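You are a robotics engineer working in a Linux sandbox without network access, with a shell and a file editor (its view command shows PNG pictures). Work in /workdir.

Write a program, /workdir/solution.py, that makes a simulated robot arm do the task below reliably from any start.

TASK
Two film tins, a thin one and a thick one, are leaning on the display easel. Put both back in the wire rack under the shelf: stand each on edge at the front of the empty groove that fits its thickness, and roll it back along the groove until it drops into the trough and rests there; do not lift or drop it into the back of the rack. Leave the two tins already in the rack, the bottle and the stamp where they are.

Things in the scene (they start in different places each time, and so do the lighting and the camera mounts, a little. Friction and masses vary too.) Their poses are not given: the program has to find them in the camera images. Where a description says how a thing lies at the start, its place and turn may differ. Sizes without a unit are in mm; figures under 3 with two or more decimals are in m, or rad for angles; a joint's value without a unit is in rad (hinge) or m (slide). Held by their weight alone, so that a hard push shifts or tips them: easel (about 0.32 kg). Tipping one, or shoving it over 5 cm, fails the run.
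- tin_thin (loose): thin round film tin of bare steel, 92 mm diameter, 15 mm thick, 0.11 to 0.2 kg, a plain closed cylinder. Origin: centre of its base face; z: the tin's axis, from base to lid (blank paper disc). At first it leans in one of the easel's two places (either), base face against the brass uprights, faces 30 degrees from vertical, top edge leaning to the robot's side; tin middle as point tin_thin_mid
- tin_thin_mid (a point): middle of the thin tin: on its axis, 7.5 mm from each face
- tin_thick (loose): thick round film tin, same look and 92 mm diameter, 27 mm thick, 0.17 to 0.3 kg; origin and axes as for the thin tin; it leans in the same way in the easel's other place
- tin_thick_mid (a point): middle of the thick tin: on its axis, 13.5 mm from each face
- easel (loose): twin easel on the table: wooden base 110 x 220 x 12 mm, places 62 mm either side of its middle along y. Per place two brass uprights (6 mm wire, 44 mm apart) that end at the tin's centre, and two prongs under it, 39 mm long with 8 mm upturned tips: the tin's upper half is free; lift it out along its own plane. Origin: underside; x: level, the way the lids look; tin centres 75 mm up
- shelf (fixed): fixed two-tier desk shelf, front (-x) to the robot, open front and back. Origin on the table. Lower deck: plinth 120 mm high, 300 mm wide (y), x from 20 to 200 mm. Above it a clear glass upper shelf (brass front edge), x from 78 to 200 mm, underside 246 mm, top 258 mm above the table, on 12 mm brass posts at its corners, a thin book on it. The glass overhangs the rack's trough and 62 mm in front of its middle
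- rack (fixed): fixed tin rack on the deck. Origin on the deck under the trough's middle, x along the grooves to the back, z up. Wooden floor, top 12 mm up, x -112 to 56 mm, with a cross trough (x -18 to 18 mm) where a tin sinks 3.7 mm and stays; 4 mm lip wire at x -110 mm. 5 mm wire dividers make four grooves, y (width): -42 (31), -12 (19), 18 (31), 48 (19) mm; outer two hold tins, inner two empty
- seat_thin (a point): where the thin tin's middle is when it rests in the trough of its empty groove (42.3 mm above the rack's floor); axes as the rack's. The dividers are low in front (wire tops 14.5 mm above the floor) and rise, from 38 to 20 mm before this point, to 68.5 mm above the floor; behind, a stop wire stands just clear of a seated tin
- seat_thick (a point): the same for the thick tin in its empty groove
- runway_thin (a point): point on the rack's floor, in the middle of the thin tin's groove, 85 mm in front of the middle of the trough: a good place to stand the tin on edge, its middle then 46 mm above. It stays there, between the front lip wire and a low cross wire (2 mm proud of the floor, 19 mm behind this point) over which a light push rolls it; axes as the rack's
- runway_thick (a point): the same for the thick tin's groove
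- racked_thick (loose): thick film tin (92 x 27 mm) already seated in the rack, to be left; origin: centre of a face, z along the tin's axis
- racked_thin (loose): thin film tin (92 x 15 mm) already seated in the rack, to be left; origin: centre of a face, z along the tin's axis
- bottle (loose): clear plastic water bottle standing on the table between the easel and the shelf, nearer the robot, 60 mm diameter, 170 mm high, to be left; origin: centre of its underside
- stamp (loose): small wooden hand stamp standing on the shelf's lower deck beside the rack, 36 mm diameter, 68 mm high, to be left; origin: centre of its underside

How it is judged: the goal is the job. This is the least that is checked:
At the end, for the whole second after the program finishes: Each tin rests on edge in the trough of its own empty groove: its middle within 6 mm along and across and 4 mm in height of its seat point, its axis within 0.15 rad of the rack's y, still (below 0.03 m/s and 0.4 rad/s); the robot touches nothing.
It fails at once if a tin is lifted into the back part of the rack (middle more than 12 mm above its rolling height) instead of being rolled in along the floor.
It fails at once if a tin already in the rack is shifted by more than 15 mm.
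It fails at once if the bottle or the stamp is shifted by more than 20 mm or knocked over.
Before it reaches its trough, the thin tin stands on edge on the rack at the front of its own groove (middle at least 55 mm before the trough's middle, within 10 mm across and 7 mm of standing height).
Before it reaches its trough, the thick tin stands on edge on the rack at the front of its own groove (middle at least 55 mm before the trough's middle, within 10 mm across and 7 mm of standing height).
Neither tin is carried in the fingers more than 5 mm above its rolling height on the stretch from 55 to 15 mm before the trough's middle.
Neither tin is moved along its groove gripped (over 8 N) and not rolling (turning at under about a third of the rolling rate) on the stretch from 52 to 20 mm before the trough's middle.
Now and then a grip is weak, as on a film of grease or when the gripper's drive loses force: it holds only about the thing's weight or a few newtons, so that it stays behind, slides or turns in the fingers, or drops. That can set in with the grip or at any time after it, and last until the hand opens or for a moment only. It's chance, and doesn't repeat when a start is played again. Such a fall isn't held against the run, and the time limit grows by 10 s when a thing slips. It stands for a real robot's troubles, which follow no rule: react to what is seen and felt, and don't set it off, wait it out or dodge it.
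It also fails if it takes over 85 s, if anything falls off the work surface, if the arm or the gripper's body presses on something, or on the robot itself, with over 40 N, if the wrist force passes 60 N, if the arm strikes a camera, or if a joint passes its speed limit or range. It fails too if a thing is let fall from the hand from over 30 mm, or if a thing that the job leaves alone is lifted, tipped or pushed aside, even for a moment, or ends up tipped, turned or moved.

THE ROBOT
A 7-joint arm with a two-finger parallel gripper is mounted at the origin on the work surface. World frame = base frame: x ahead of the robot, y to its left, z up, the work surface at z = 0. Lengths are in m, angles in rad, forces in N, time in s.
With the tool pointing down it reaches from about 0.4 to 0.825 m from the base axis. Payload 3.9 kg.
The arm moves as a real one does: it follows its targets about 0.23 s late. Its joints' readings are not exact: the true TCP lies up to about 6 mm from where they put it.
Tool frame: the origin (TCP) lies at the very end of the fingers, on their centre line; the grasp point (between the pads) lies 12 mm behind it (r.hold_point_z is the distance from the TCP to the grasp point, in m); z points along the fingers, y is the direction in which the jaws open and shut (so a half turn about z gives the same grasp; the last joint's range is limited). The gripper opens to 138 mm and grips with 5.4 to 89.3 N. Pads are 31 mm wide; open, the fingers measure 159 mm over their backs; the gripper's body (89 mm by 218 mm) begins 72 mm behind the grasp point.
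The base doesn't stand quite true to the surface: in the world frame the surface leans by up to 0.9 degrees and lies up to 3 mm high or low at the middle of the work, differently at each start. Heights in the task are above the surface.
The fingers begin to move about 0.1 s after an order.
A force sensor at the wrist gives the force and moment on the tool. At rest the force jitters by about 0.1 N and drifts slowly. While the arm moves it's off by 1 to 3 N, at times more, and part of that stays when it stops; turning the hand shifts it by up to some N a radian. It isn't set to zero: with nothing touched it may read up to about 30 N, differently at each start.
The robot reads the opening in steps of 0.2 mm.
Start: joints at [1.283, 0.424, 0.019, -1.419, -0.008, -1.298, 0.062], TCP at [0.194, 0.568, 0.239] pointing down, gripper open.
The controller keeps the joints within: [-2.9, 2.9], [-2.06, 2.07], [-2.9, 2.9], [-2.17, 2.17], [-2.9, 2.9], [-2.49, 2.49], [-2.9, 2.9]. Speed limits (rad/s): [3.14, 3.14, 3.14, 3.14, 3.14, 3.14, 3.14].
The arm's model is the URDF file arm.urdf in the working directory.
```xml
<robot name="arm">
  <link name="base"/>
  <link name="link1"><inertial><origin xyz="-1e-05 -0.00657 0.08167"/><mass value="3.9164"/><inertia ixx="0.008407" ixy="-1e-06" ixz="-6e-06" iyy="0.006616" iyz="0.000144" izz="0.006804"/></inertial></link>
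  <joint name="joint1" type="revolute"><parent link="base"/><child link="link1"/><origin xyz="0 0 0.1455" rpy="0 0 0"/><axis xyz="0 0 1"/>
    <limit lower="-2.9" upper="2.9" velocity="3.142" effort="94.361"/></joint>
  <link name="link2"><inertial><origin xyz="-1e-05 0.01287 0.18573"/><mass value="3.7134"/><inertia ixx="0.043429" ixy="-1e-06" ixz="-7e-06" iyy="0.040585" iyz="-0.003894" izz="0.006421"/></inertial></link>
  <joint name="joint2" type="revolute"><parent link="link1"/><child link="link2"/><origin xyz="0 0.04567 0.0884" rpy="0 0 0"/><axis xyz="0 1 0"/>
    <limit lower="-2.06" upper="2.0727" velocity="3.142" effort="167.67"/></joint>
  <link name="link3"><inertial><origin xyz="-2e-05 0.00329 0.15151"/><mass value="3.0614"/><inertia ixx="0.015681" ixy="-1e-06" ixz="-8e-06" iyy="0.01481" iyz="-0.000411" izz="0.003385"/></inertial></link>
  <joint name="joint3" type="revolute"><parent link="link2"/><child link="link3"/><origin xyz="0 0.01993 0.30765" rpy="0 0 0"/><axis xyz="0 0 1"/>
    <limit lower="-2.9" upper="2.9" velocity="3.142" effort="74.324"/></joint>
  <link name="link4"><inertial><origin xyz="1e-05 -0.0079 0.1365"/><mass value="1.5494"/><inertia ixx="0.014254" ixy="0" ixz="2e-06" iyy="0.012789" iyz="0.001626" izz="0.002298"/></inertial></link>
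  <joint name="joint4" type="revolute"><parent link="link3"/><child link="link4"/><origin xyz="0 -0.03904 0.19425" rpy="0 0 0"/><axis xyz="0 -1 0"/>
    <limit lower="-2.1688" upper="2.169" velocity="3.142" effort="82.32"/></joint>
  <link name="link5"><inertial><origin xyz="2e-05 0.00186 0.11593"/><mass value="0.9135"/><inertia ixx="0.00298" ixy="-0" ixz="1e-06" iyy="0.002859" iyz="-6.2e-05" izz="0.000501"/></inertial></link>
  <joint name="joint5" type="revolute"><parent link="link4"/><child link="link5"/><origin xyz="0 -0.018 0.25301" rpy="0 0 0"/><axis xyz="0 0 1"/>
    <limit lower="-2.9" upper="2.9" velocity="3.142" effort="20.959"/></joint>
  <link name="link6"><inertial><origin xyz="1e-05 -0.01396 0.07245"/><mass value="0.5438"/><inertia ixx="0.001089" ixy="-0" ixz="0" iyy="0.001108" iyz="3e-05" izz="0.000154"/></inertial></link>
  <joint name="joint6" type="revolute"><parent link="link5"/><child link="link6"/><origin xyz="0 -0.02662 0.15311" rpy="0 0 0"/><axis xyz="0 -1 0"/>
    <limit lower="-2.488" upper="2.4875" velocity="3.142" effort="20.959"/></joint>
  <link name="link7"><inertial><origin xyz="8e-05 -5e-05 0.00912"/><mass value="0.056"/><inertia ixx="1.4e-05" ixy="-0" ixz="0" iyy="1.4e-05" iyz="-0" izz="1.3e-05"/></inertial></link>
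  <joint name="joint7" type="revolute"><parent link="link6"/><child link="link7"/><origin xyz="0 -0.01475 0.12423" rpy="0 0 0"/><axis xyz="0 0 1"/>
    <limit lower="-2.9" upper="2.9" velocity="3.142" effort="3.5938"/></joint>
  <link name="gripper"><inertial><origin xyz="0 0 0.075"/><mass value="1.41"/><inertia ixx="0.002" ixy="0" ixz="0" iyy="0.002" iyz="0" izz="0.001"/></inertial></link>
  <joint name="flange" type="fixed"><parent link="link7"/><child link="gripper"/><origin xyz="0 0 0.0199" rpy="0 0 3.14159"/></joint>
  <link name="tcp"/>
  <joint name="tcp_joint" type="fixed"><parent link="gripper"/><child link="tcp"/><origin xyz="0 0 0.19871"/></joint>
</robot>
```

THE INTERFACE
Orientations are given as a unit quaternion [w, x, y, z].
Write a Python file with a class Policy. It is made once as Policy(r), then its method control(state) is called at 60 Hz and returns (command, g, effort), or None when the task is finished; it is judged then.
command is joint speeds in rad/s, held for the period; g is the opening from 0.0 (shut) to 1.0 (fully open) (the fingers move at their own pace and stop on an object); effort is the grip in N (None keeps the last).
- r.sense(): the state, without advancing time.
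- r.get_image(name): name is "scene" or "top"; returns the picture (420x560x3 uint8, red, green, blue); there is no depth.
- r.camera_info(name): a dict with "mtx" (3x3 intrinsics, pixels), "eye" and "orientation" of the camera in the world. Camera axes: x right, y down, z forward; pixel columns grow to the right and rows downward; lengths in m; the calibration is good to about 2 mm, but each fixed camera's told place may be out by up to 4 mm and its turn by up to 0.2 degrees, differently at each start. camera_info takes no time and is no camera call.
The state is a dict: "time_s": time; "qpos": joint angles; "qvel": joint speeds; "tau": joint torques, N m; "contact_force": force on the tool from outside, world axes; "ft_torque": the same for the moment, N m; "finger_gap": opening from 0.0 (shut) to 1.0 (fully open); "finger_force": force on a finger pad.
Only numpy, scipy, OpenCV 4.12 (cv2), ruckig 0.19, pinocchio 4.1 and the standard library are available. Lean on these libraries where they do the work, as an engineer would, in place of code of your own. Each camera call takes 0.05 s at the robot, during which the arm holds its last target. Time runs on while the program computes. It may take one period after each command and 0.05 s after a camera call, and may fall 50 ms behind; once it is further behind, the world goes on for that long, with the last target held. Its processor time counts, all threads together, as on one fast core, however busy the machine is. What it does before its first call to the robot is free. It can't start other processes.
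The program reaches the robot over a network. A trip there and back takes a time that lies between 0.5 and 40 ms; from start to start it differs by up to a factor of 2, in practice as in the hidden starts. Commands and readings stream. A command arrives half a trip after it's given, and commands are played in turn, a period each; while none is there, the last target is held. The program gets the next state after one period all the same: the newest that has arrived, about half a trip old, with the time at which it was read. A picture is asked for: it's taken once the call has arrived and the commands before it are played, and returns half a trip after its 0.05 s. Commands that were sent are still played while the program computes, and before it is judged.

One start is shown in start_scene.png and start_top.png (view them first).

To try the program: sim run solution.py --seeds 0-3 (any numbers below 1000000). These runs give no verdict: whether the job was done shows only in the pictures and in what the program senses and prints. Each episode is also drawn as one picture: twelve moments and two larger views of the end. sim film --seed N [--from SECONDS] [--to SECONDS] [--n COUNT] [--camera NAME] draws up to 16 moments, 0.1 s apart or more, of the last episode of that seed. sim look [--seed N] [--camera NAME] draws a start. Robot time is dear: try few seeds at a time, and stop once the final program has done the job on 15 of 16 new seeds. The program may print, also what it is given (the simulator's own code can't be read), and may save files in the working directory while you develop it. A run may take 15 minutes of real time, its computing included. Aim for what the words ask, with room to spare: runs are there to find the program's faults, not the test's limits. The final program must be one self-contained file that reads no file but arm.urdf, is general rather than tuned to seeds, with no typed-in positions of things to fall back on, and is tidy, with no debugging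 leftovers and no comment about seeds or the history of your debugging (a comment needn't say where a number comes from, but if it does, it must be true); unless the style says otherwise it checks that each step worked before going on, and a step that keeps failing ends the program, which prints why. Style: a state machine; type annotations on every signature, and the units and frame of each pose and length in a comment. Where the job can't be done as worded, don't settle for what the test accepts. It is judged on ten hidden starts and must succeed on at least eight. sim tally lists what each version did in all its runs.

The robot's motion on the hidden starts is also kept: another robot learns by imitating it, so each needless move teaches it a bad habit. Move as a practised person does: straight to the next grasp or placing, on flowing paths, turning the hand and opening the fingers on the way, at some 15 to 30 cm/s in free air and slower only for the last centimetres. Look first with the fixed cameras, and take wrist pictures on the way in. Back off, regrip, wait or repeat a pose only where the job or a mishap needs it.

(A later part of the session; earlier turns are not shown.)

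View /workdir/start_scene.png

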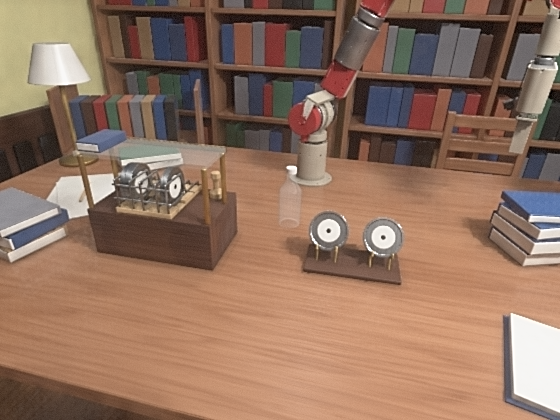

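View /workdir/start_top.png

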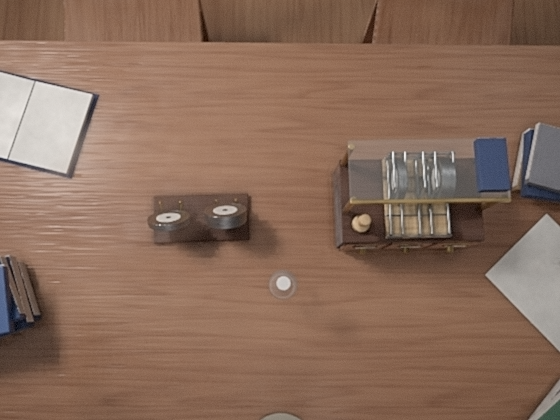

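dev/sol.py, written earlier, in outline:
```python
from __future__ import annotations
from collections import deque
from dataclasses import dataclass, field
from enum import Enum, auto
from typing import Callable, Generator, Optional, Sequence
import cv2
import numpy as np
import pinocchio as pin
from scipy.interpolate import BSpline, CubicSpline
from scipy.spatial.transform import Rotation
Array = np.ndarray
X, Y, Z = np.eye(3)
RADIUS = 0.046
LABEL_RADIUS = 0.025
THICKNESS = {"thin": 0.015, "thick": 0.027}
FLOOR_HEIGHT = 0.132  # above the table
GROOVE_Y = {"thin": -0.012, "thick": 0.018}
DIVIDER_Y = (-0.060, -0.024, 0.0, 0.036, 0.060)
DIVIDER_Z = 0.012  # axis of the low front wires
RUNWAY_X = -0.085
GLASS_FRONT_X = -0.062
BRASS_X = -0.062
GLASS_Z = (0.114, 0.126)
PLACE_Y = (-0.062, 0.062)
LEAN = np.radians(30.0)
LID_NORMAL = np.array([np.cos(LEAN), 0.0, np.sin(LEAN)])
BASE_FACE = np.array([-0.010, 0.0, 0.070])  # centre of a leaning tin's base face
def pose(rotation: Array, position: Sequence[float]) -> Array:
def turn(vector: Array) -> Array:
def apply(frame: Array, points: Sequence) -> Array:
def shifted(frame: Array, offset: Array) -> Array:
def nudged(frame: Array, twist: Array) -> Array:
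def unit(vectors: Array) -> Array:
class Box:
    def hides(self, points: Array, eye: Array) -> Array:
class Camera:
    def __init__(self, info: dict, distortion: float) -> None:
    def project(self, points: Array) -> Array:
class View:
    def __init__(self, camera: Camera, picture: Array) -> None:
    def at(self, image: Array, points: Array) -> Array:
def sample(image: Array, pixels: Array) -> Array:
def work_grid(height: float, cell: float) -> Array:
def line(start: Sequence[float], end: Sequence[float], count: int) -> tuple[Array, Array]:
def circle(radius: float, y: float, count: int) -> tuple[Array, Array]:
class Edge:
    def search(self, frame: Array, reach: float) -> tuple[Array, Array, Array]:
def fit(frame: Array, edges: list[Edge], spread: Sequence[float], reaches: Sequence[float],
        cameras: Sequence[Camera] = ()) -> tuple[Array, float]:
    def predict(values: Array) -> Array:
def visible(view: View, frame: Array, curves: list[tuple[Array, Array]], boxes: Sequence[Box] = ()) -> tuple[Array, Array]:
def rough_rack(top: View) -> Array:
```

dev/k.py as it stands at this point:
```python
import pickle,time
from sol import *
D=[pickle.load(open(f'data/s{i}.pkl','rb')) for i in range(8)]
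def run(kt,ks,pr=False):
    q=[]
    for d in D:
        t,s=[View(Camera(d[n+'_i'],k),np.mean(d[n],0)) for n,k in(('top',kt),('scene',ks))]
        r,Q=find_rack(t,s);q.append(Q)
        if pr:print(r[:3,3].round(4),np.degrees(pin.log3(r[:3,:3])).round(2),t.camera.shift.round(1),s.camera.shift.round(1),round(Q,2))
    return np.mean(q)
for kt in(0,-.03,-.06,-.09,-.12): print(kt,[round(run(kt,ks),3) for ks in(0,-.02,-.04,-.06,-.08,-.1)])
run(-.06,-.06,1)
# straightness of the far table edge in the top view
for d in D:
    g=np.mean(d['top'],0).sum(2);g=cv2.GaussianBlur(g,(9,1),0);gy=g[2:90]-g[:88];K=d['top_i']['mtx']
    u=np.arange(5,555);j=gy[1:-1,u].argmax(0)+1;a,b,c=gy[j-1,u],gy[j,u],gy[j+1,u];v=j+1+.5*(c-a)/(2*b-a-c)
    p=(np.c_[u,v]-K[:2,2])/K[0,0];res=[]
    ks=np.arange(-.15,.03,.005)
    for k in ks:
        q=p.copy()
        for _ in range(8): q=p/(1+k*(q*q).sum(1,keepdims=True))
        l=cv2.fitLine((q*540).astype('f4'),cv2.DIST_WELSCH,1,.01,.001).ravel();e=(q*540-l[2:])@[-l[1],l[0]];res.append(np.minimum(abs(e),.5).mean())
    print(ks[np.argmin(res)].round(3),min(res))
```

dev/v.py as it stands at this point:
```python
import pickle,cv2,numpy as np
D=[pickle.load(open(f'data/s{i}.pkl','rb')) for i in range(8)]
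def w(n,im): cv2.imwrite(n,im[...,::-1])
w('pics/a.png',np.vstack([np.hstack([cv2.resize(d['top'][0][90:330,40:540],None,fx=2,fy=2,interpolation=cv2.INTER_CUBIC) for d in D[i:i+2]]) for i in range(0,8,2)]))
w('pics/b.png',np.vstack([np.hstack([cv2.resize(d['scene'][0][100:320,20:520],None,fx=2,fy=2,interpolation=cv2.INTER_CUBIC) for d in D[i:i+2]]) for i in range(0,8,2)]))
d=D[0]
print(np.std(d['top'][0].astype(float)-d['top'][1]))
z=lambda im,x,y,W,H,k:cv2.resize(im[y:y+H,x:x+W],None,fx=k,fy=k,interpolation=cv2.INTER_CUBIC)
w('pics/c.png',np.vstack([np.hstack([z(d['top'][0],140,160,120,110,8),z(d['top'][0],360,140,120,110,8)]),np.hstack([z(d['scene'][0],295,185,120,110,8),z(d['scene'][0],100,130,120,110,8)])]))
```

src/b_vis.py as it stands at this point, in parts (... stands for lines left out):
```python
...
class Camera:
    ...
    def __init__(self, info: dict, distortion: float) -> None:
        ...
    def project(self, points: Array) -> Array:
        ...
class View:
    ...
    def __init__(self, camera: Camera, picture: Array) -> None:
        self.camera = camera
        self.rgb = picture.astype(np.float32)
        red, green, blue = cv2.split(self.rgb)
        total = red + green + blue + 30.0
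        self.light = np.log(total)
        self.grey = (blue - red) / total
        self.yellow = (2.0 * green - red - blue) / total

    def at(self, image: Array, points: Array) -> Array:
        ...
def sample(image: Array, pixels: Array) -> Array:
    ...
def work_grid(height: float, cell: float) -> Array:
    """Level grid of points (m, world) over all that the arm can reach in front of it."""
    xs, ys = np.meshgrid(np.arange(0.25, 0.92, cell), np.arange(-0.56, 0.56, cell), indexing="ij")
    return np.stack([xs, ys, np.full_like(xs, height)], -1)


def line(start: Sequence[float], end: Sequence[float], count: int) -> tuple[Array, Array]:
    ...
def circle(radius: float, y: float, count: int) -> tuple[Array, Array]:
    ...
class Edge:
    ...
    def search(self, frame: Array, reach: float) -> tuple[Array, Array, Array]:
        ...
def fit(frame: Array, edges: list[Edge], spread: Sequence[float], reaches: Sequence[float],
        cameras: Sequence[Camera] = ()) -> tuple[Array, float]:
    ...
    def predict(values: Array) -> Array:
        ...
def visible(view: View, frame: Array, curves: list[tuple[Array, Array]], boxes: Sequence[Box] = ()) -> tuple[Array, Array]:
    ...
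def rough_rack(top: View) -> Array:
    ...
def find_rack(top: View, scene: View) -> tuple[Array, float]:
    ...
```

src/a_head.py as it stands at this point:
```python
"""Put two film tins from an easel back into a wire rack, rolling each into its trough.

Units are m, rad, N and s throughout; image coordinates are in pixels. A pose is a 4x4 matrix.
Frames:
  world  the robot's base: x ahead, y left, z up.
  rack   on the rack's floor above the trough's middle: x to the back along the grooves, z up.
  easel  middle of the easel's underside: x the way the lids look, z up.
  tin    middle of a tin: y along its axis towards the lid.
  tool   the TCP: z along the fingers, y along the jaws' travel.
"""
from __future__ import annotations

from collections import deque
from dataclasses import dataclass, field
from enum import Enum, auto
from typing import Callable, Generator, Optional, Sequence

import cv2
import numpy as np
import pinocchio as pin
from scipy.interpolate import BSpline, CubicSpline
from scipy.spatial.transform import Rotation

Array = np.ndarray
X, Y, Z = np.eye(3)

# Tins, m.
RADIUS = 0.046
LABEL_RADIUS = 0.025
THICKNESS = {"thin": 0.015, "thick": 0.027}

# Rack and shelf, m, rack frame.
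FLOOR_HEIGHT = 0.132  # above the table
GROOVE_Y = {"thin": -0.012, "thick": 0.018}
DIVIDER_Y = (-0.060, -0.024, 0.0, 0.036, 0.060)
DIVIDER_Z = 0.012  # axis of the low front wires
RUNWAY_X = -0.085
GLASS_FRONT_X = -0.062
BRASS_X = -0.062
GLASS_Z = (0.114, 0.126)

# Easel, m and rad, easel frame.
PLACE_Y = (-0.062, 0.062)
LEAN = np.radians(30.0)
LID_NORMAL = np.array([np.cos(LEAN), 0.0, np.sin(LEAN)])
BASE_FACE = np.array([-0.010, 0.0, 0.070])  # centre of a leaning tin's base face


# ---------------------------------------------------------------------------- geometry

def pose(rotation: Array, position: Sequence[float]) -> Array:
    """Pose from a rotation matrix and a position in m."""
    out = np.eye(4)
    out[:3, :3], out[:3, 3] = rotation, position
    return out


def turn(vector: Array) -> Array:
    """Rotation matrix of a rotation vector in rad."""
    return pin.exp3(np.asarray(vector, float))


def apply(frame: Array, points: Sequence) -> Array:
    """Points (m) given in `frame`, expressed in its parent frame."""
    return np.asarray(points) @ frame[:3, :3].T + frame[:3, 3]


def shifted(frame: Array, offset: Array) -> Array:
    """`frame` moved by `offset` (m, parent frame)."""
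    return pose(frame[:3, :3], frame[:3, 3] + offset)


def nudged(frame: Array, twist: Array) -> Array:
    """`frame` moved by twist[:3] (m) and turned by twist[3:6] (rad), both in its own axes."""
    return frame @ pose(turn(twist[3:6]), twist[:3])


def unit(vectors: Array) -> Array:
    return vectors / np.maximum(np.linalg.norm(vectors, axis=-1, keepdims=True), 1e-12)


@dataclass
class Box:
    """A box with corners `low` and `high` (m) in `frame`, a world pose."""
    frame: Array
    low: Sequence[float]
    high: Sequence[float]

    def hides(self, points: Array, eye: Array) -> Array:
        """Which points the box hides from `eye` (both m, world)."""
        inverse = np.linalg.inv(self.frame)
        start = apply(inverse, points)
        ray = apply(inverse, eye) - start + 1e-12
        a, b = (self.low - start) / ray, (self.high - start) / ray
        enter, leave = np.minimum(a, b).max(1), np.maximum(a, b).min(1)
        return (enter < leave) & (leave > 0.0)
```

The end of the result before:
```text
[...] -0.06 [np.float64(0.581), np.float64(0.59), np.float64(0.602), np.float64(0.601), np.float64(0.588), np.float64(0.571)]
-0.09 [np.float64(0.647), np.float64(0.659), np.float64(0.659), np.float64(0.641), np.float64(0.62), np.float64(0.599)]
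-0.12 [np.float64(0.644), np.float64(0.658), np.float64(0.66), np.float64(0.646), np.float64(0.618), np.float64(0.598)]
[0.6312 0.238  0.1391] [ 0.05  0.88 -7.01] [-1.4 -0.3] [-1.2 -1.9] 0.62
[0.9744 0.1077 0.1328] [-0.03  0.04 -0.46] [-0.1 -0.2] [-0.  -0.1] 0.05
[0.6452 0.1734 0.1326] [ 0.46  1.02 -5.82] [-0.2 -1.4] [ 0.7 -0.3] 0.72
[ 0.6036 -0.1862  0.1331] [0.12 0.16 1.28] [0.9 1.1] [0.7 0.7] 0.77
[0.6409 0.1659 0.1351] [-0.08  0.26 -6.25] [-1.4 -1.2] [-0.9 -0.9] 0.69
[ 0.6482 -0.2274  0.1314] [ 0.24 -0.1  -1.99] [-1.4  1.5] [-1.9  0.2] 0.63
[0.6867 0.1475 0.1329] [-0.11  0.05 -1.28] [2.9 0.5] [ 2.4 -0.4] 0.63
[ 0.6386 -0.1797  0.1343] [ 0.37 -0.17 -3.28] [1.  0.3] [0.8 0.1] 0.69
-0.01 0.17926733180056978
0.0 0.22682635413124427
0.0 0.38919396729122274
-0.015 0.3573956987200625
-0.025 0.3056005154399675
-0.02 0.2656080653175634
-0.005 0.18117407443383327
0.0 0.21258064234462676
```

```bash
cd /workdir; sed -i 's/np.arange(0.25, 0.92, cell)/np.arange(0.25, 0.85, cell)/' src/b_vis.py; cat src/a_head.py src/b_vis.py > dev/sol.py
cat > dev/u.py <<'E'
import pickle,time
from sol import *
def crop(v,c,W,H,k,pts):
    p=np.rint(v.camera.project(c)-[W/2,H/2]).astype(int)
    im=cv2.resize(cv2.copyMakeBorder(v.rgb,200,200,200,200,0)[p[1]+200:p[1]+H+200,p[0]+200:p[0]+W+200],None,fx=k,fy=k,interpolation=cv2.INTER_CUBIC).clip(0,255).astype(np.uint8)
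    if len(pts):
      for q in (v.camera.project(pts)-p+.5)*k-.5: cv2.circle(im,tuple(np.rint(q).astype(int)),1,(0,255,0),-1)
    return im
def views(i,kt=-.012,ks=-.04):
    d=pickle.load(open(f'data/s{i}.pkl','rb'))
    return [View(Camera(d[n+'_i'],k),np.mean(d[n],0)) for n,k in(('top',kt),('scene',ks))]
np.set_printoptions(precision=4,suppress=True,linewidth=200)
E
cat > dev/k.py <<'E'
from u import *
import sol
f0=sol.fit;E=[]
def f(fr,e,*a): E[:]=e;return f0(fr,e,*a)
sol.fit=f
for kt,ks in((-.012,-.035),(-.012,-.045)):
  M=[]
  for i in range(8):
    t,s=views(i,kt,ks);r,Q=find_rack(t,s)
    print(r[:3,3].round(4),np.degrees(pin.log3(r[:3,:3])).round(2),t.camera.shift.round(1),s.camera.shift.round(1),round(Q,2))
    m=[]
    for e in E:
        tg,n,w=e.search(r,2);er=((tg-e.view.camera.project(apply(r,e.points)))*n).sum(1)
        d=np.diff(e.points,axis=0);cut=np.where(np.abs((unit(d)*e.tangents[1:]).sum(1)-1)>1e-6)[0]+1
        m+=[np.median(x) for x in np.split(er,cut)]
    M.append(m)
  print(np.mean(M,0).round(1));print(np.std(M,0).round(1))
o=[]
for i,c in zip((0,1,5,6),((360,214),(175,199),(199,195),(355,230))):
    t,s=views(i);o.append(np.hstack([cv2.resize(x[c[1]-40:c[1]+40,c[0]-62:c[0]+62],None,fx=5,fy=5,interpolation=cv2.INTER_CUBIC).clip(0,255).astype('u1') for x in (t.rgb,np.dstack([255+t.grey*900]*3))]))
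cv2.imwrite('pics/a.png',np.vstack(o)[...,::-1])
E
python3 dev/k.py
```

View /workdir/pics/a.png

```text
[0.6294 0.2372 0.137 ] [-0.16  0.93 -7.06] [-1.7 -1.2] [-1.1 -1.5] 0.57
[ 0.6679 -0.1931  0.13  ] [-0.    0.38  6.53] [-1.7  0.9] [-1.9 -0.1] 0.5
[0.6434 0.1726 0.1317] [ 0.5   1.25 -5.74] [-0.5 -2.1] [ 0.7 -0.2] 0.72
[ 0.6022 -0.1864  0.1322] [0.12 0.29 1.09] [0.9 0.5] [0.8 0.6] 0.8
[0.6393 0.1653 0.1345] [-0.09  0.4  -6.26] [-1.6 -1.8] [-0.9 -0.8] 0.68
[ 0.6474 -0.2269  0.1316] [ 0.32  0.03 -2.75] [-1.1  1.3] [-1.4  0.2] 0.67
[0.6849 0.147  0.1321] [-0.09  0.18 -1.22] [ 2.6 -0.3] [ 2.4 -0.3] 0.64
[ 0.6368 -0.1799  0.1338] [ 0.35  0.16 -3.58] [ 0.9 -0.1] [1.  0.1] 0.71
[ 0.1 -0.1  0.  -0.3 -0.1  0.1  0.1 -0.1  0.  -0.4  0.3 -0.   0.3 -0.4  0.2 -0.7  0.1 -0.2 -0.1]
[0.1 0.1 0.1 0.3 0.1 1.1 0.7 0.8 0.1 0.3 0.5 0.1 0.6 0.6 0.2 0.6 0.4 0.4 0.6]
[0.6297 0.2374 0.1382] [ 0.03  1.01 -6.95] [-1.6 -0.8] [-1.2 -1.9] 0.63
[ 0.6671 -0.1911  0.1298] [0.11 0.3  6.52] [-0.8  0.4] [-0.9  0.2] 0.48
[0.6441 0.1729 0.1321] [ 0.49  1.16 -5.75] [-0.4 -1.8] [ 0.7 -0.2] 0.73
[ 0.6028 -0.1863  0.1325] [0.12 0.21 1.15] [0.9 0.8] [0.8 0.6] 0.79
[0.6399 0.1655 0.1347] [-0.1   0.35 -6.24] [-1.5 -1.6] [-0.9 -0.9] 0.69
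[ 0.6479 -0.2269  0.1317] [ 0.3  -0.04 -2.51] [-1.2  1.5] [-1.6  0.2] 0.66
[0.6856 0.1472 0.1324] [-0.1   0.12 -1.22] [2.7 0.1] [ 2.4 -0.3] 0.64
[ 0.6375 -0.1797  0.134 ] [ 0.37  0.01 -3.48] [0.9 0.1] [0.9 0.1] 0.7
[ 0.1 -0.1  0.  -0.3 -0.1  0.1  0.1 -0.1  0.1 -0.4  0.4 -0.   0.3 -0.4 -0.  -0.5  0.2 -0.2 -0. ]
[0.1 0.1 0.1 0.4 0.1 1.1 0.8 0.9 0.3 0.3 0.4 0.3 0.5 0.6 0.4 0.6 0.4 0.5 0.6]
```

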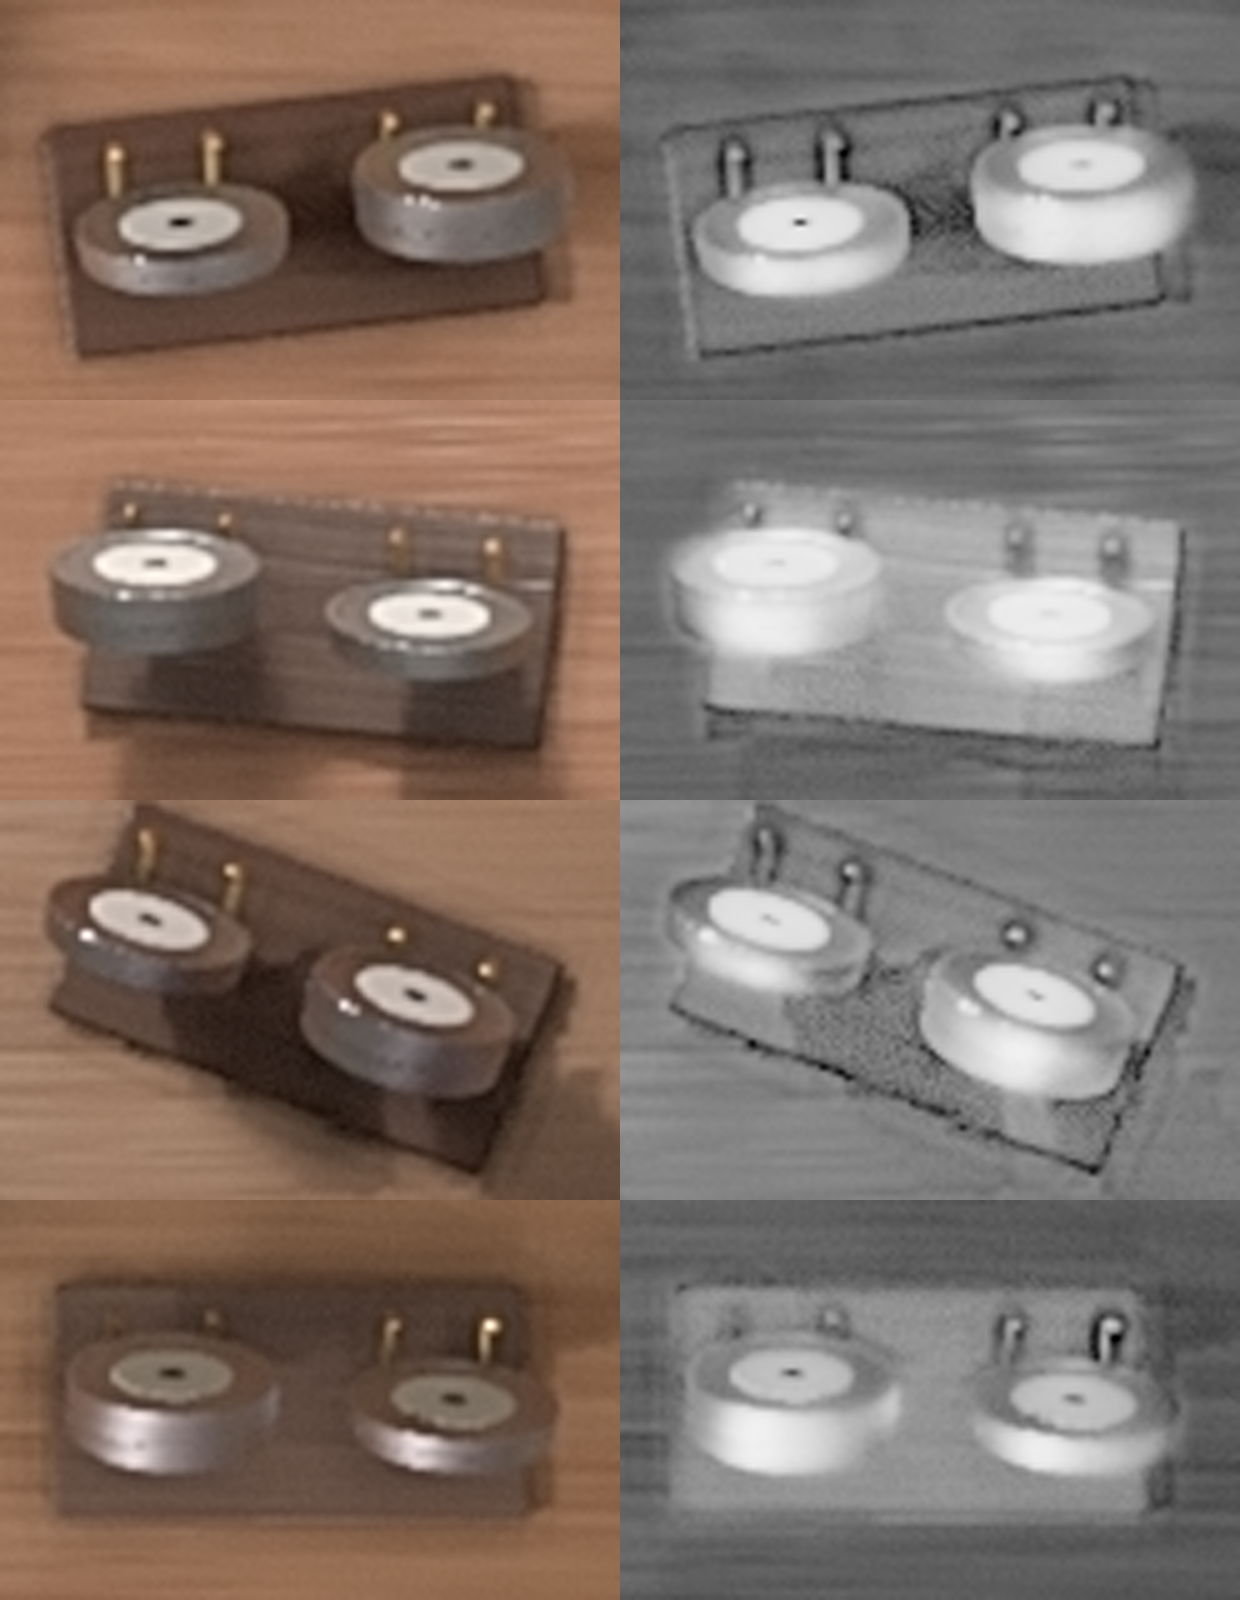

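```bash
cd /workdir; cat > src/c_tins.py <<'E'
# ---------------------------------------------------------------------------- finding the loose things

def tin_outline(view: View, tin: Array, kind: str, label: bool = True) -> tuple[Array, Array]:
    """Points and tangents (m, tin frame) of the edges that a tin at world pose `tin` shows."""
    half = 0.5 * THICKNESS[kind]
    eye = apply(np.linalg.inv(tin), view.camera.eye)
    near = np.copysign(half, eye[1])
    open_face = (abs(eye[1]) - half) / np.linalg.norm(eye)
    curves = []
    for y in (near, -near):
        points, tangents = circle(RADIUS - 0.0003, y, 56)
        facing = points[:, ::2] @ unit(eye[::2]) > 0.0
        keep = facing if y != near or open_face < 0.0 else ~facing
        curves.append((points[keep], tangents[keep]))
    side = RADIUS * unit(np.cross(eye, Y))
    if open_face < 0.9:
        curves += [line(s - 0.6 * half * Y, s + 0.6 * half * Y, 5) for s in (side, -side)]
    if label and near > 0.0 and open_face > 0.12:
        curves.append(circle(LABEL_RADIUS, half, 32))
    return visible(view, tin, curves)


def leaning_tin(kind: str, place_y: float) -> Array:
    """Pose (easel frame) of a tin in the place at `place_y` (m, easel frame)."""
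    rotation = np.column_stack([-Y, LID_NORMAL, np.cross(-Y, LID_NORMAL)])
    return pose(rotation, BASE_FACE + place_y * Y + 0.5 * THICKNESS[kind] * LID_NORMAL)


def peaks_of(score: Array, count: int, spacing: int) -> list[tuple[int, int]]:
    """Cells of the highest peaks of a map, at least `spacing` cells apart."""
    score, found = score.copy(), []
    for _ in range(count):
        column, row = cv2.minMaxLoc(score)[3]
        cv2.circle(score, (column, row), spacing, -1e3, -1)
        found.append((row, column))
    return found


def find_labels(top: View) -> list[tuple[float, Array]]:
    """Scores and centres (m, world) of what look like the paper discs of leaning tins, best first."""
    grid = work_grid(BASE_FACE[2] + 0.010, 0.002)
    white = top.at(top.light + 3.0 * np.minimum(top.grey, 0.0), grid)
    blobs = cv2.GaussianBlur(white, (0, 0), sigmaX=6, sigmaY=2) - cv2.GaussianBlur(white, (0, 0), sigmaX=14, sigmaY=7)
    rings = np.stack([circle(radius, 0.0, 16)[0] for radius in (0.001, 0.018, 0.034)])
    lid = leaning_tin("thin", 0.0)[:3, :3]
    rings = np.stack([rings @ (turn(yaw * Z) @ lid).T for yaw in np.radians(np.arange(-32, 33, 8))])
    nearby = np.array([(x, y, 0.0) for x in np.arange(-0.008, 0.025, 0.001) for y in np.arange(-0.010, 0.011, 0.002)])
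    found = []
    for cell in peaks_of(blobs, 24, 12):
        centres = grid[cell] + nearby
        outline = top.camera.project(grid[cell] + rings) - top.camera.project(grid[cell])
        light = sample(top.light, top.camera.project(centres)[:, None, None, None] + outline)
        hub, paper, steel = np.moveaxis(light, 2, 0)
        score = np.minimum(paper.mean(-1) - hub.mean(-1) + 0.2, (paper - steel).mean(-1)) - 2.0 * paper.std(-1)
        found.append((float(score.max()), centres[score.max(1).argmax()]))
    return sorted(found, key=lambda item: -item[0])


def easel_edges(view: View, easel: Array, places: dict[str, float]) -> Edge:
    """Edges (m, easel frame) of the base and of the tins in `places`; `easel` is a world pose."""
    eye = apply(np.linalg.inv(easel), view.camera.eye)
    curves = [line((0.055, -0.10, z), (0.055, 0.10, z), 30) for z in [0.0 if eye[0] > 0.055 else 0.012]]
    if eye[0] < -0.055:
        curves.append(line((-0.055, -0.10, 0.0), (-0.055, 0.10, 0.0), 20))
    for kind, y in places.items():
        tin = leaning_tin(kind, y)
        points, tangents = tin_outline(view, easel @ tin, kind)
        curves.append((apply(tin, points), tangents @ tin[:3, :3].T))
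    return Edge(view, *visible(view, easel, curves))


def find_easel(top: View, scene: View) -> tuple[Array, dict[str, float], float]:
    """World pose of the easel, each tin's place (m, easel y) and the quality of the fit."""
    best = (np.eye(4), {}, 0.0)
    labels = [centre for _, centre in find_labels(top)[:5]]
    pairs = [(a, b) for a in labels for b in labels if b[1] - a[1] > 0.08 and 0.112 < np.linalg.norm(b - a) < 0.138]
    for right, left in pairs[:3]:
        for kinds in (("thin", "thick"), ("thick", "thin")):
            places = dict(zip(kinds, PLACE_Y))
            a, b = (apply(leaning_tin(k, y), 0.5 * THICKNESS[k] * Y) for k, y in places.items())
            yaw = np.arctan2(*(left - right)[1::-1]) - np.arctan2(*(b - a)[1::-1])
            easel = pose(turn(yaw * Z), 0.5 * (left + right - turn(yaw * Z) @ (a + b)))
            for reaches in ((6, 4), (3, 2)):
                edges = [easel_edges(view, easel, places) for view in (top, scene)]
                easel, quality = fit(easel, edges, (0.01, 0.01, 0.005, 0.002, 0.002, 0.02), reaches)
            if quality > best[2]:
                best = (easel, places, quality)
    return best


def find_bottle(top: View, easel: Array, rack: Array) -> Optional[Array]:
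    """Centre (m, world) of the bottle's white cap, between the easel and the rack (world poses)."""
    grid = work_grid(BOTTLE_HEIGHT, 0.002)
    white = top.at(top.light + 4.0 * np.minimum(top.grey, 0.0), grid)
    disc = cv2.circle(np.zeros((25, 25), np.uint8), (12, 12), 4, 1, -1)
    ring = cv2.circle(np.zeros((25, 25), np.uint8), (12, 12), 12, 1, 1)
    white = cv2.GaussianBlur(white, (0, 0), 1.0)
    score = cv2.erode(white, disc) - cv2.dilate(white, ring)
    score[(grid[..., 1] - easel[1, 3]) * (grid[..., 1] - rack[1, 3]) > 0.0] = -1.0
    on_shelf = apply(np.linalg.inv(rack), grid)
    score[(on_shelf[..., 0] > -0.12) & (np.abs(on_shelf[..., 1]) < 0.15)] = -1.0
    cell = peaks_of(score, 1, 1)[0]
    return grid[cell] if score[cell] > 0.05 else None


E
sed -i 's/^BASE_FACE = .*/&\n\nBOTTLE_HEIGHT, BOTTLE_RADIUS = 0.170, 0.030  # m\n\n# Radial distortion of the lenses, estimated from straight edges in their pictures.\nDISTORTION = {"top": -0.012, "scene": -0.04}/' src/a_head.py
cat src/[a-c]_*.py > dev/sol.py
cat > dev/e.py <<'E'
from u import *
o=[]
for i in range(8):
    t,s=views(i);t0=time.process_time();r,Q=find_rack(t,s);t1=time.process_time();e,pl,q=find_easel(t,s);t2=time.process_time();b=find_bottle(t,e,r)
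    print(i,np.array([l[0] for l in find_labels(t)[:5]]),e[:3,3],np.degrees(pin.log3(e[:3,:3])).round(1),pl,round(q,2),b,round(t1-t0,2),round(t2-t1,2))
    for k,y in pl.items():
        T=e@leaning_tin(k,y);T2,q=fit(T,[Edge(v,*tin_outline(v,T,k)) for v in(t,s)],[.005]*3+[.03,1e-6,.03],(3,2,2))
        ed=Edge(s,*circle(LABEL_RADIUS,THICKNESS[k]/2,32));tg,n,w=ed.search(T2,2);c=s.camera.project(apply(T2,ed.points))
        print('   ',k,(np.linalg.inv(T)@T2)[:3,3]*1e3,np.degrees(pin.log3((np.linalg.inv(T)@T2)[:3,:3])).round(1),round(q,2),'label',25*np.median(np.linalg.norm(tg-c.mean(0),axis=1)/np.linalg.norm(c-c.mean(0),axis=1)))
    e2,q=fit(e,[easel_edges(v,e,{}) for v in(t,s)],[.01,1e-6,.01,1e-6,1e-6,.02],(6,4,3,2));print('    base',(np.linalg.inv(e)@e2)[:3,3]*1e3)
    o.append(np.hstack([crop(v,apply(e,[0,0,.05]),120,90,4,apply(e,easel_edges(v,e,pl).points)) for v in(t,s)]))
cv2.imwrite('pics/a.png',np.vstack([np.hstack(o[i:i+2]) for i in (0,5)])[...,::-1])
E
python3 dev/e.py
```

View /workdir/pics/a.png

```text
0 [0.6935 0.6652 0.5962 0.596  0.2199] [ 0.5005 -0.1848  0.0007] [-0.  -0.   6.1] {'thick': -0.062, 'thin': 0.062} 0.48 [ 0.378 -0.014  0.17 ] 0.1 0.17
    thick [-0.3766  0.7043  1.6949] [0.2 0.  0.2] 0.53 label 25.807813897255645
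    thin [-0.6411  1.3635  3.4138] [-0.3 -0.   0.3] 0.58 label 25.501293775889174
    base [8.047  0.     3.2965]
1 [0.5584 0.498  0.2151 0.208  0.1999] [ 0.5451  0.2534 -0.0009] [-0.   0.  -6.7] {'thin': -0.062, 'thick': 0.062} 0.47 [ 0.434 -0.016  0.17 ] 0.09 0.12
    thin [0.7142 1.1836 2.0961] [-1.   0.  -0.7] 0.59 label 24.740783740862064
    thick [-0.6447  0.3559  1.0336] [-0.2 -0.   0.5] 0.53 label 24.739234386323258
    base [ 4.7016 -0.      1.1221]
2 [0.5079 0.5052 0.496  0.4275 0.2734] [ 0.5232 -0.1684 -0.0021] [  0.1  -0.  -11.1] {'thin': -0.062, 'thick': 0.062} 0.61 [ 0.396 -0.026  0.17 ] 0.08 0.17
    thin [ 0.5637 -0.5311 -0.6195] [ 0.4  0.  -0.9] 0.65 label 24.57344074433829
    thick [-0.0696  0.8324  2.2344] [0.5 0.  0.1] 0.72 label 25.50081191877458
    base [ 8.7897  0.     -1.6156]
3 [0.6673 0.6421 0.3877 0.2018 0.1995] [0.4996 0.2202 0.0035] [-0.  -0.  -6.6] {'thick': -0.062, 'thin': 0.062} 0.53 [0.39  0.014 0.17 ] 0.08 0.13
    thick [-0.328   0.9252  1.8919] [0.4 0.  0.1] 0.64 label 25.705617544352023
    thin [0.2858 0.4712 1.2825] [ 0.2  0.  -0.2] 0.6 label 26.19474916911556
    base [11.381  -0.     -0.7865]
4 [0.5453 0.5335 0.2764 0.1981 0.1969] [ 0.5346 -0.2641  0.004 ] [ -0.    0.  -13.2] {'thin': -0.062, 'thick': 0.062} 0.52 [0.438 0.018 0.17 ] 0.08 0.13
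    thin [ 0.8369 -0.2238  0.2346] [-0.2  0.  -0. ] 0.62 label 26.56922288265635
    thick [-1.1633  0.3073  0.0817] [ 0.4 -0.  -0. ] 0.63 label 25.888367150545427
    base [ 9.1564 -0.     -6.1417]
5 [0.8225 0.8155 0.8112 0.4789 0.1985] [0.5594 0.1944 0.001 ] [ -0.   -0.  -22.1] {'thick': -0.062, 'thin': 0.062} 0.5 [ 0.378 -0.056  0.17 ] 0.08 0.16
    thick [0.3996 1.183  2.8739] [ 0.2 -0.  -0.3] 0.58 label 25.806406656610783
    thin [-0.1782  0.4873  1.1329] [-0.6  0.   0. ] 0.52 label 23.24001986349543
    base [7.5867 0.     5.5482]
6 [0.3835 0.3771 0.3459 0.2044 0.204 ] [0. 0. 0.] [0. 0. 0.] {} 0.0 [0.436 0.026 0.17 ] 0.09 0.1
    base [ 9.4546 -0.      6.7898]
7 [0.5541 0.5361 0.5069 0.3807 0.2418] [0.5544 0.2387 0.0013] [ 0.  -0.1 13.3] {'thick': -0.062, 'thin': 0.062} 0.5 [0.386 0.01  0.17 ] 0.09 0.17
    thick [0.54   1.1836 4.0689] [ 1.  -0.  -0.3] 0.65 label 24.75890584208552
    thin [0.2479 1.184  4.4308] [ 0.4 -0.   0.2] 0.59 label 25.77940929424798
    base [8.087  0.     4.5284]
```

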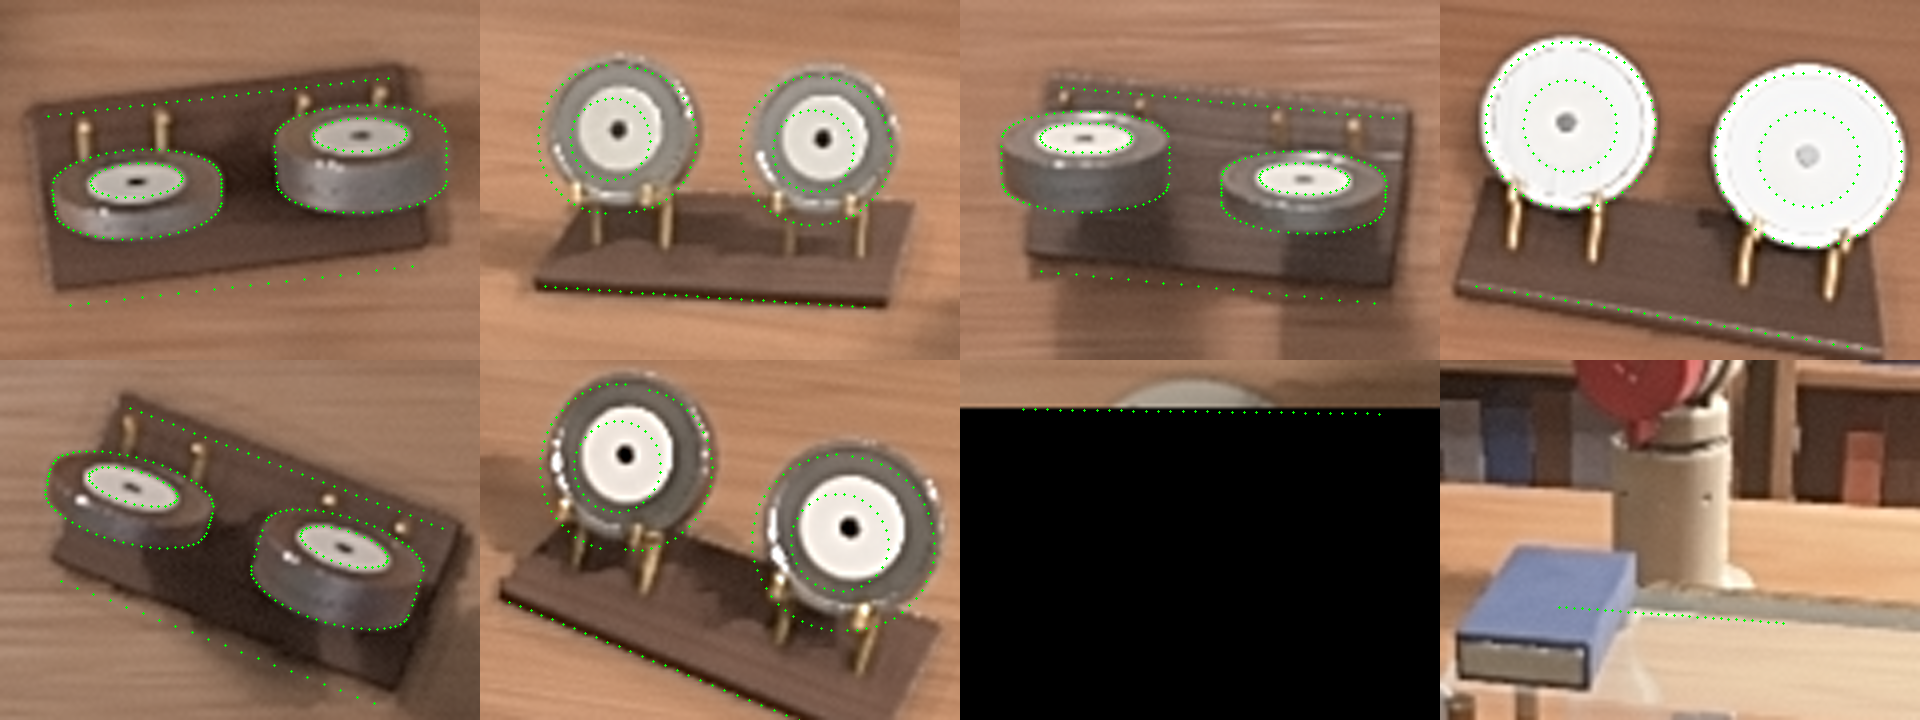

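```bash
cd /workdir; python3 - <<'E'
s=open('src/c_tins.py').read()
a=s.index("        light = sample(top.light");b=s.index("def easel_edges")
s=s[:a]+'''        pixels = top.camera.project(centres)[:, None, None, None] + outline
        paper, steel = np.moveaxis(sample(top.white, pixels[:, :, 1:]), 2, 0)
        hub, disc = np.moveaxis(sample(top.light, pixels[:, :, :2]), 2, 0)
        score = np.minimum(disc.min(-1) - hub.mean(-1), (paper - steel).mean(-1))
        centre = centres[score.max(1).argmax()]
        if all(np.linalg.norm(centre - other) > 0.01 or score.max() > value + 0.05 for value, other in found):
            found.append((float(score.max()), centre))
    return sorted(found, key=lambda item: -item[0])


'''+s[b:]
s=s.replace("top.at(top.light + 3.0 * np.minimum(top.grey, 0.0), grid)","top.at(top.white, grid)").replace("top.at(top.light + 4.0 * np.minimum(top.grey, 0.0), grid)","top.at(top.white, grid)")
s=s.replace("np.arange(-0.008, 0.025, 0.001)","np.arange(-0.009, 0.042, 0.001)").replace("np.arange(-32, 33, 8)","np.arange(-30, 31, 12)")
open('src/c_tins.py','w').write(s)
s=open('src/b_vis.py').read()
s=s.replace("        self.yellow =","        self.white = self.light + 3.0 * np.minimum(self.grey, 0.0)\n        self.yellow =")
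open('src/b_vis.py','w').write(s)
E
sed -i 's/\[-0.010, 0.0, 0.070\]/[-0.018, 0.0, 0.070]/; s/LABEL_RADIUS = 0.025/LABEL_RADIUS = 0.0258/' src/a_head.py; cat src/[a-c]_*.py > dev/sol.py
cat > dev/cal.py <<'E'
from u import *
import sol
from scipy.optimize import least_squares
f0=sol.fit;E=[]
def f(fr,e,*a): E[:]=e;return f0(fr,e,*a)
sol.fit=f
S=[]
for i in range(8):
    t,s=views(i);r,Q=find_rack(t,s);obs=[(0,e,*e.search(r,2)) for e in E];sh=np.r_[t.camera.shift,s.camera.shift]
    t.camera.shift=np.zeros(2);s.camera.shift=np.zeros(2)
    e,pl,q=find_easel(t,s)
    for _ in range(2):
        ed=[easel_edges(v,e,pl) for v in(t,s)];e,q=f0(e,ed,(.01,.01,.005,.005,.005,.02),(5,4,3,2,2),(t.camera,s.camera))
    print(i,np.array([l[0] for l in find_labels(t)[:5]]),pl,round(q,2),sh.round(1),np.r_[t.camera.shift,s.camera.shift].round(1))
    obs+=[(1,x,*x.search(e,2)) for x in ed];S.append((t,s,r,e,obs))
def res(g,p,k):
    t,s,r,e,obs=S[k];r2=nudged(r,p[:6]*.01)
    rel=np.linalg.inv(r)@e;e2=r2@pose(turn(Z*(np.arctan2(rel[1,0],rel[0,0])+p[8]*.01)),[rel[0,3]+p[6]*.01,rel[1,3]+p[7]*.01,-.132+g[8]*.001]);o=[]
    for b,ed,tg,n,w in obs:
        j=int(ed.view is s);c=ed.view.camera;d=p[9+6*j:15+6*j]
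        P=(apply((r2,e2)[b],ed.points)-c.eye-d[:3]*.002)@c.rotation@turn(d[3:]*.0018);P=P[:,:2]/P[:,2:]
        px=P*(1+g[j]*.01*(P*P).sum(1,keepdims=True))*c.matrix[0,0]*(1+g[2+j]*.01)+c.matrix[:2,2]+g[4+2*j:6+2*j]
        er=((tg-px)*n).sum(1);o.append(np.sqrt(w)*er/(1+(er/.5)**2)**.35)
    return np.concatenate(o+[p[9:],p[3:5]*1.5,[(r2[2,3]-.132)/.003]])
def solve(ks,free):
    def F(x):
        g=x[:9]*free;return np.concatenate([res(g,x[9+21*i:30+21*i],k) for i,k in enumerate(ks)]+[x[:9]/[10,10,2,2,3,3,3,3,2]])
    r=least_squares(F,np.zeros(9+21*len(ks)),max_nfev=15);return (r.x[:9]*free).round(2),round(r.cost,1)
for k in range(8): print(k,*solve([k],np.array([1,1,1,1,0,0,0,0,1])))
print(*solve(range(8),np.ones(9)));print(*solve(range(8),np.array([1,1,0,0,0,0,0,0,1])))
E
OMP_NUM_THREADS=1 python3 dev/cal.py
```

```text
0 [0.9513 0.6354 0.3733 0.2717 0.2409] {'thick': -0.062, 'thin': 0.062} 0.7 [-1.6 -1.1 -1.1 -1.5] [-0.1 -0.4 -0.1 -0.5]
1 [0.5294 0.4669 0.1891 0.1302 0.1146] {'thin': -0.062, 'thick': 0.062} 0.59 [-1.2  0.3 -1.1  0.2] [-1.3  0.6 -1.4  0.1]
2 [0.7241 0.517  0.4592 0.3287 0.2796] {'thin': -0.062, 'thick': 0.062} 0.71 [-0.4 -1.9  0.7 -0.2] [0.8 0.1 0.9 0.6]
3 [0.8981 0.8278 0.401  0.2565 0.2254] {'thick': -0.062, 'thin': 0.062} 0.67 [0.9 0.6 0.8 0.6] [ 0.7 -0.9  0.8 -0.5]
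4 [0.7269 0.4271 0.4084 0.2437 0.2428] {'thin': -0.062, 'thick': 0.062} 0.67 [-1.5 -1.7 -0.9 -0.9] [-0.5 -0.4 -0.8 -0.2]
5 [0.9366 0.7578 0.2904 0.1959 0.1148] {'thick': -0.062, 'thin': 0.062} 0.71 [-1.1  1.4 -1.5  0.2] [-0.3 -0.7 -0.2 -0.3]
6 [0.5981 0.5488 0.3346 0.2013 0.193 ] {'thin': -0.062, 'thick': 0.062} 0.61 [ 2.7 -0.1  2.4 -0.3] [ 0.1 -0.3  0.1 -0.4]
7 [0.5988 0.4056 0.3013 0.298  0.2668] {'thick': -0.062, 'thin': 0.062} 0.68 [0.9 0.  0.9 0.1] [0.8 0.4 0.8 0. ]
0 [-2.89 -1.16  1.   -0.73  0.    0.   -0.   -0.   -1.  ] 47.8
1 [-3.04 -1.19  0.03 -0.61 -0.    0.   -0.   -0.    1.05] 32.7
2 [ -3.42 -10.11   0.84   0.61   0.    -0.     0.     0.    -0.49] 44.6
3 [-0.49  1.06 -0.29 -0.93 -0.   -0.    0.   -0.    2.69] 40.9
4 [-3.79  0.71  0.26 -1.05 -0.   -0.   -0.    0.    0.46] 32.9
5 [ 2.86  0.7  -1.26 -0.85 -0.    0.    0.   -0.    3.14] 43.4
6 [ 8.93  0.65 -2.88 -0.57 -0.   -0.    0.   -0.    1.51] 38.6
7 [-3.29 -3.37  0.49  0.14 -0.   -0.   -0.   -0.   -0.7 ] 37.3
[-1.45 -0.18 -0.12  0.23 -1.25 -4.48  0.31  1.25  1.7 ] 341.5
[-0.94 -2.89 -0.   -0.   -0.   -0.   -0.   -0.    1.6 ] 350.5
```

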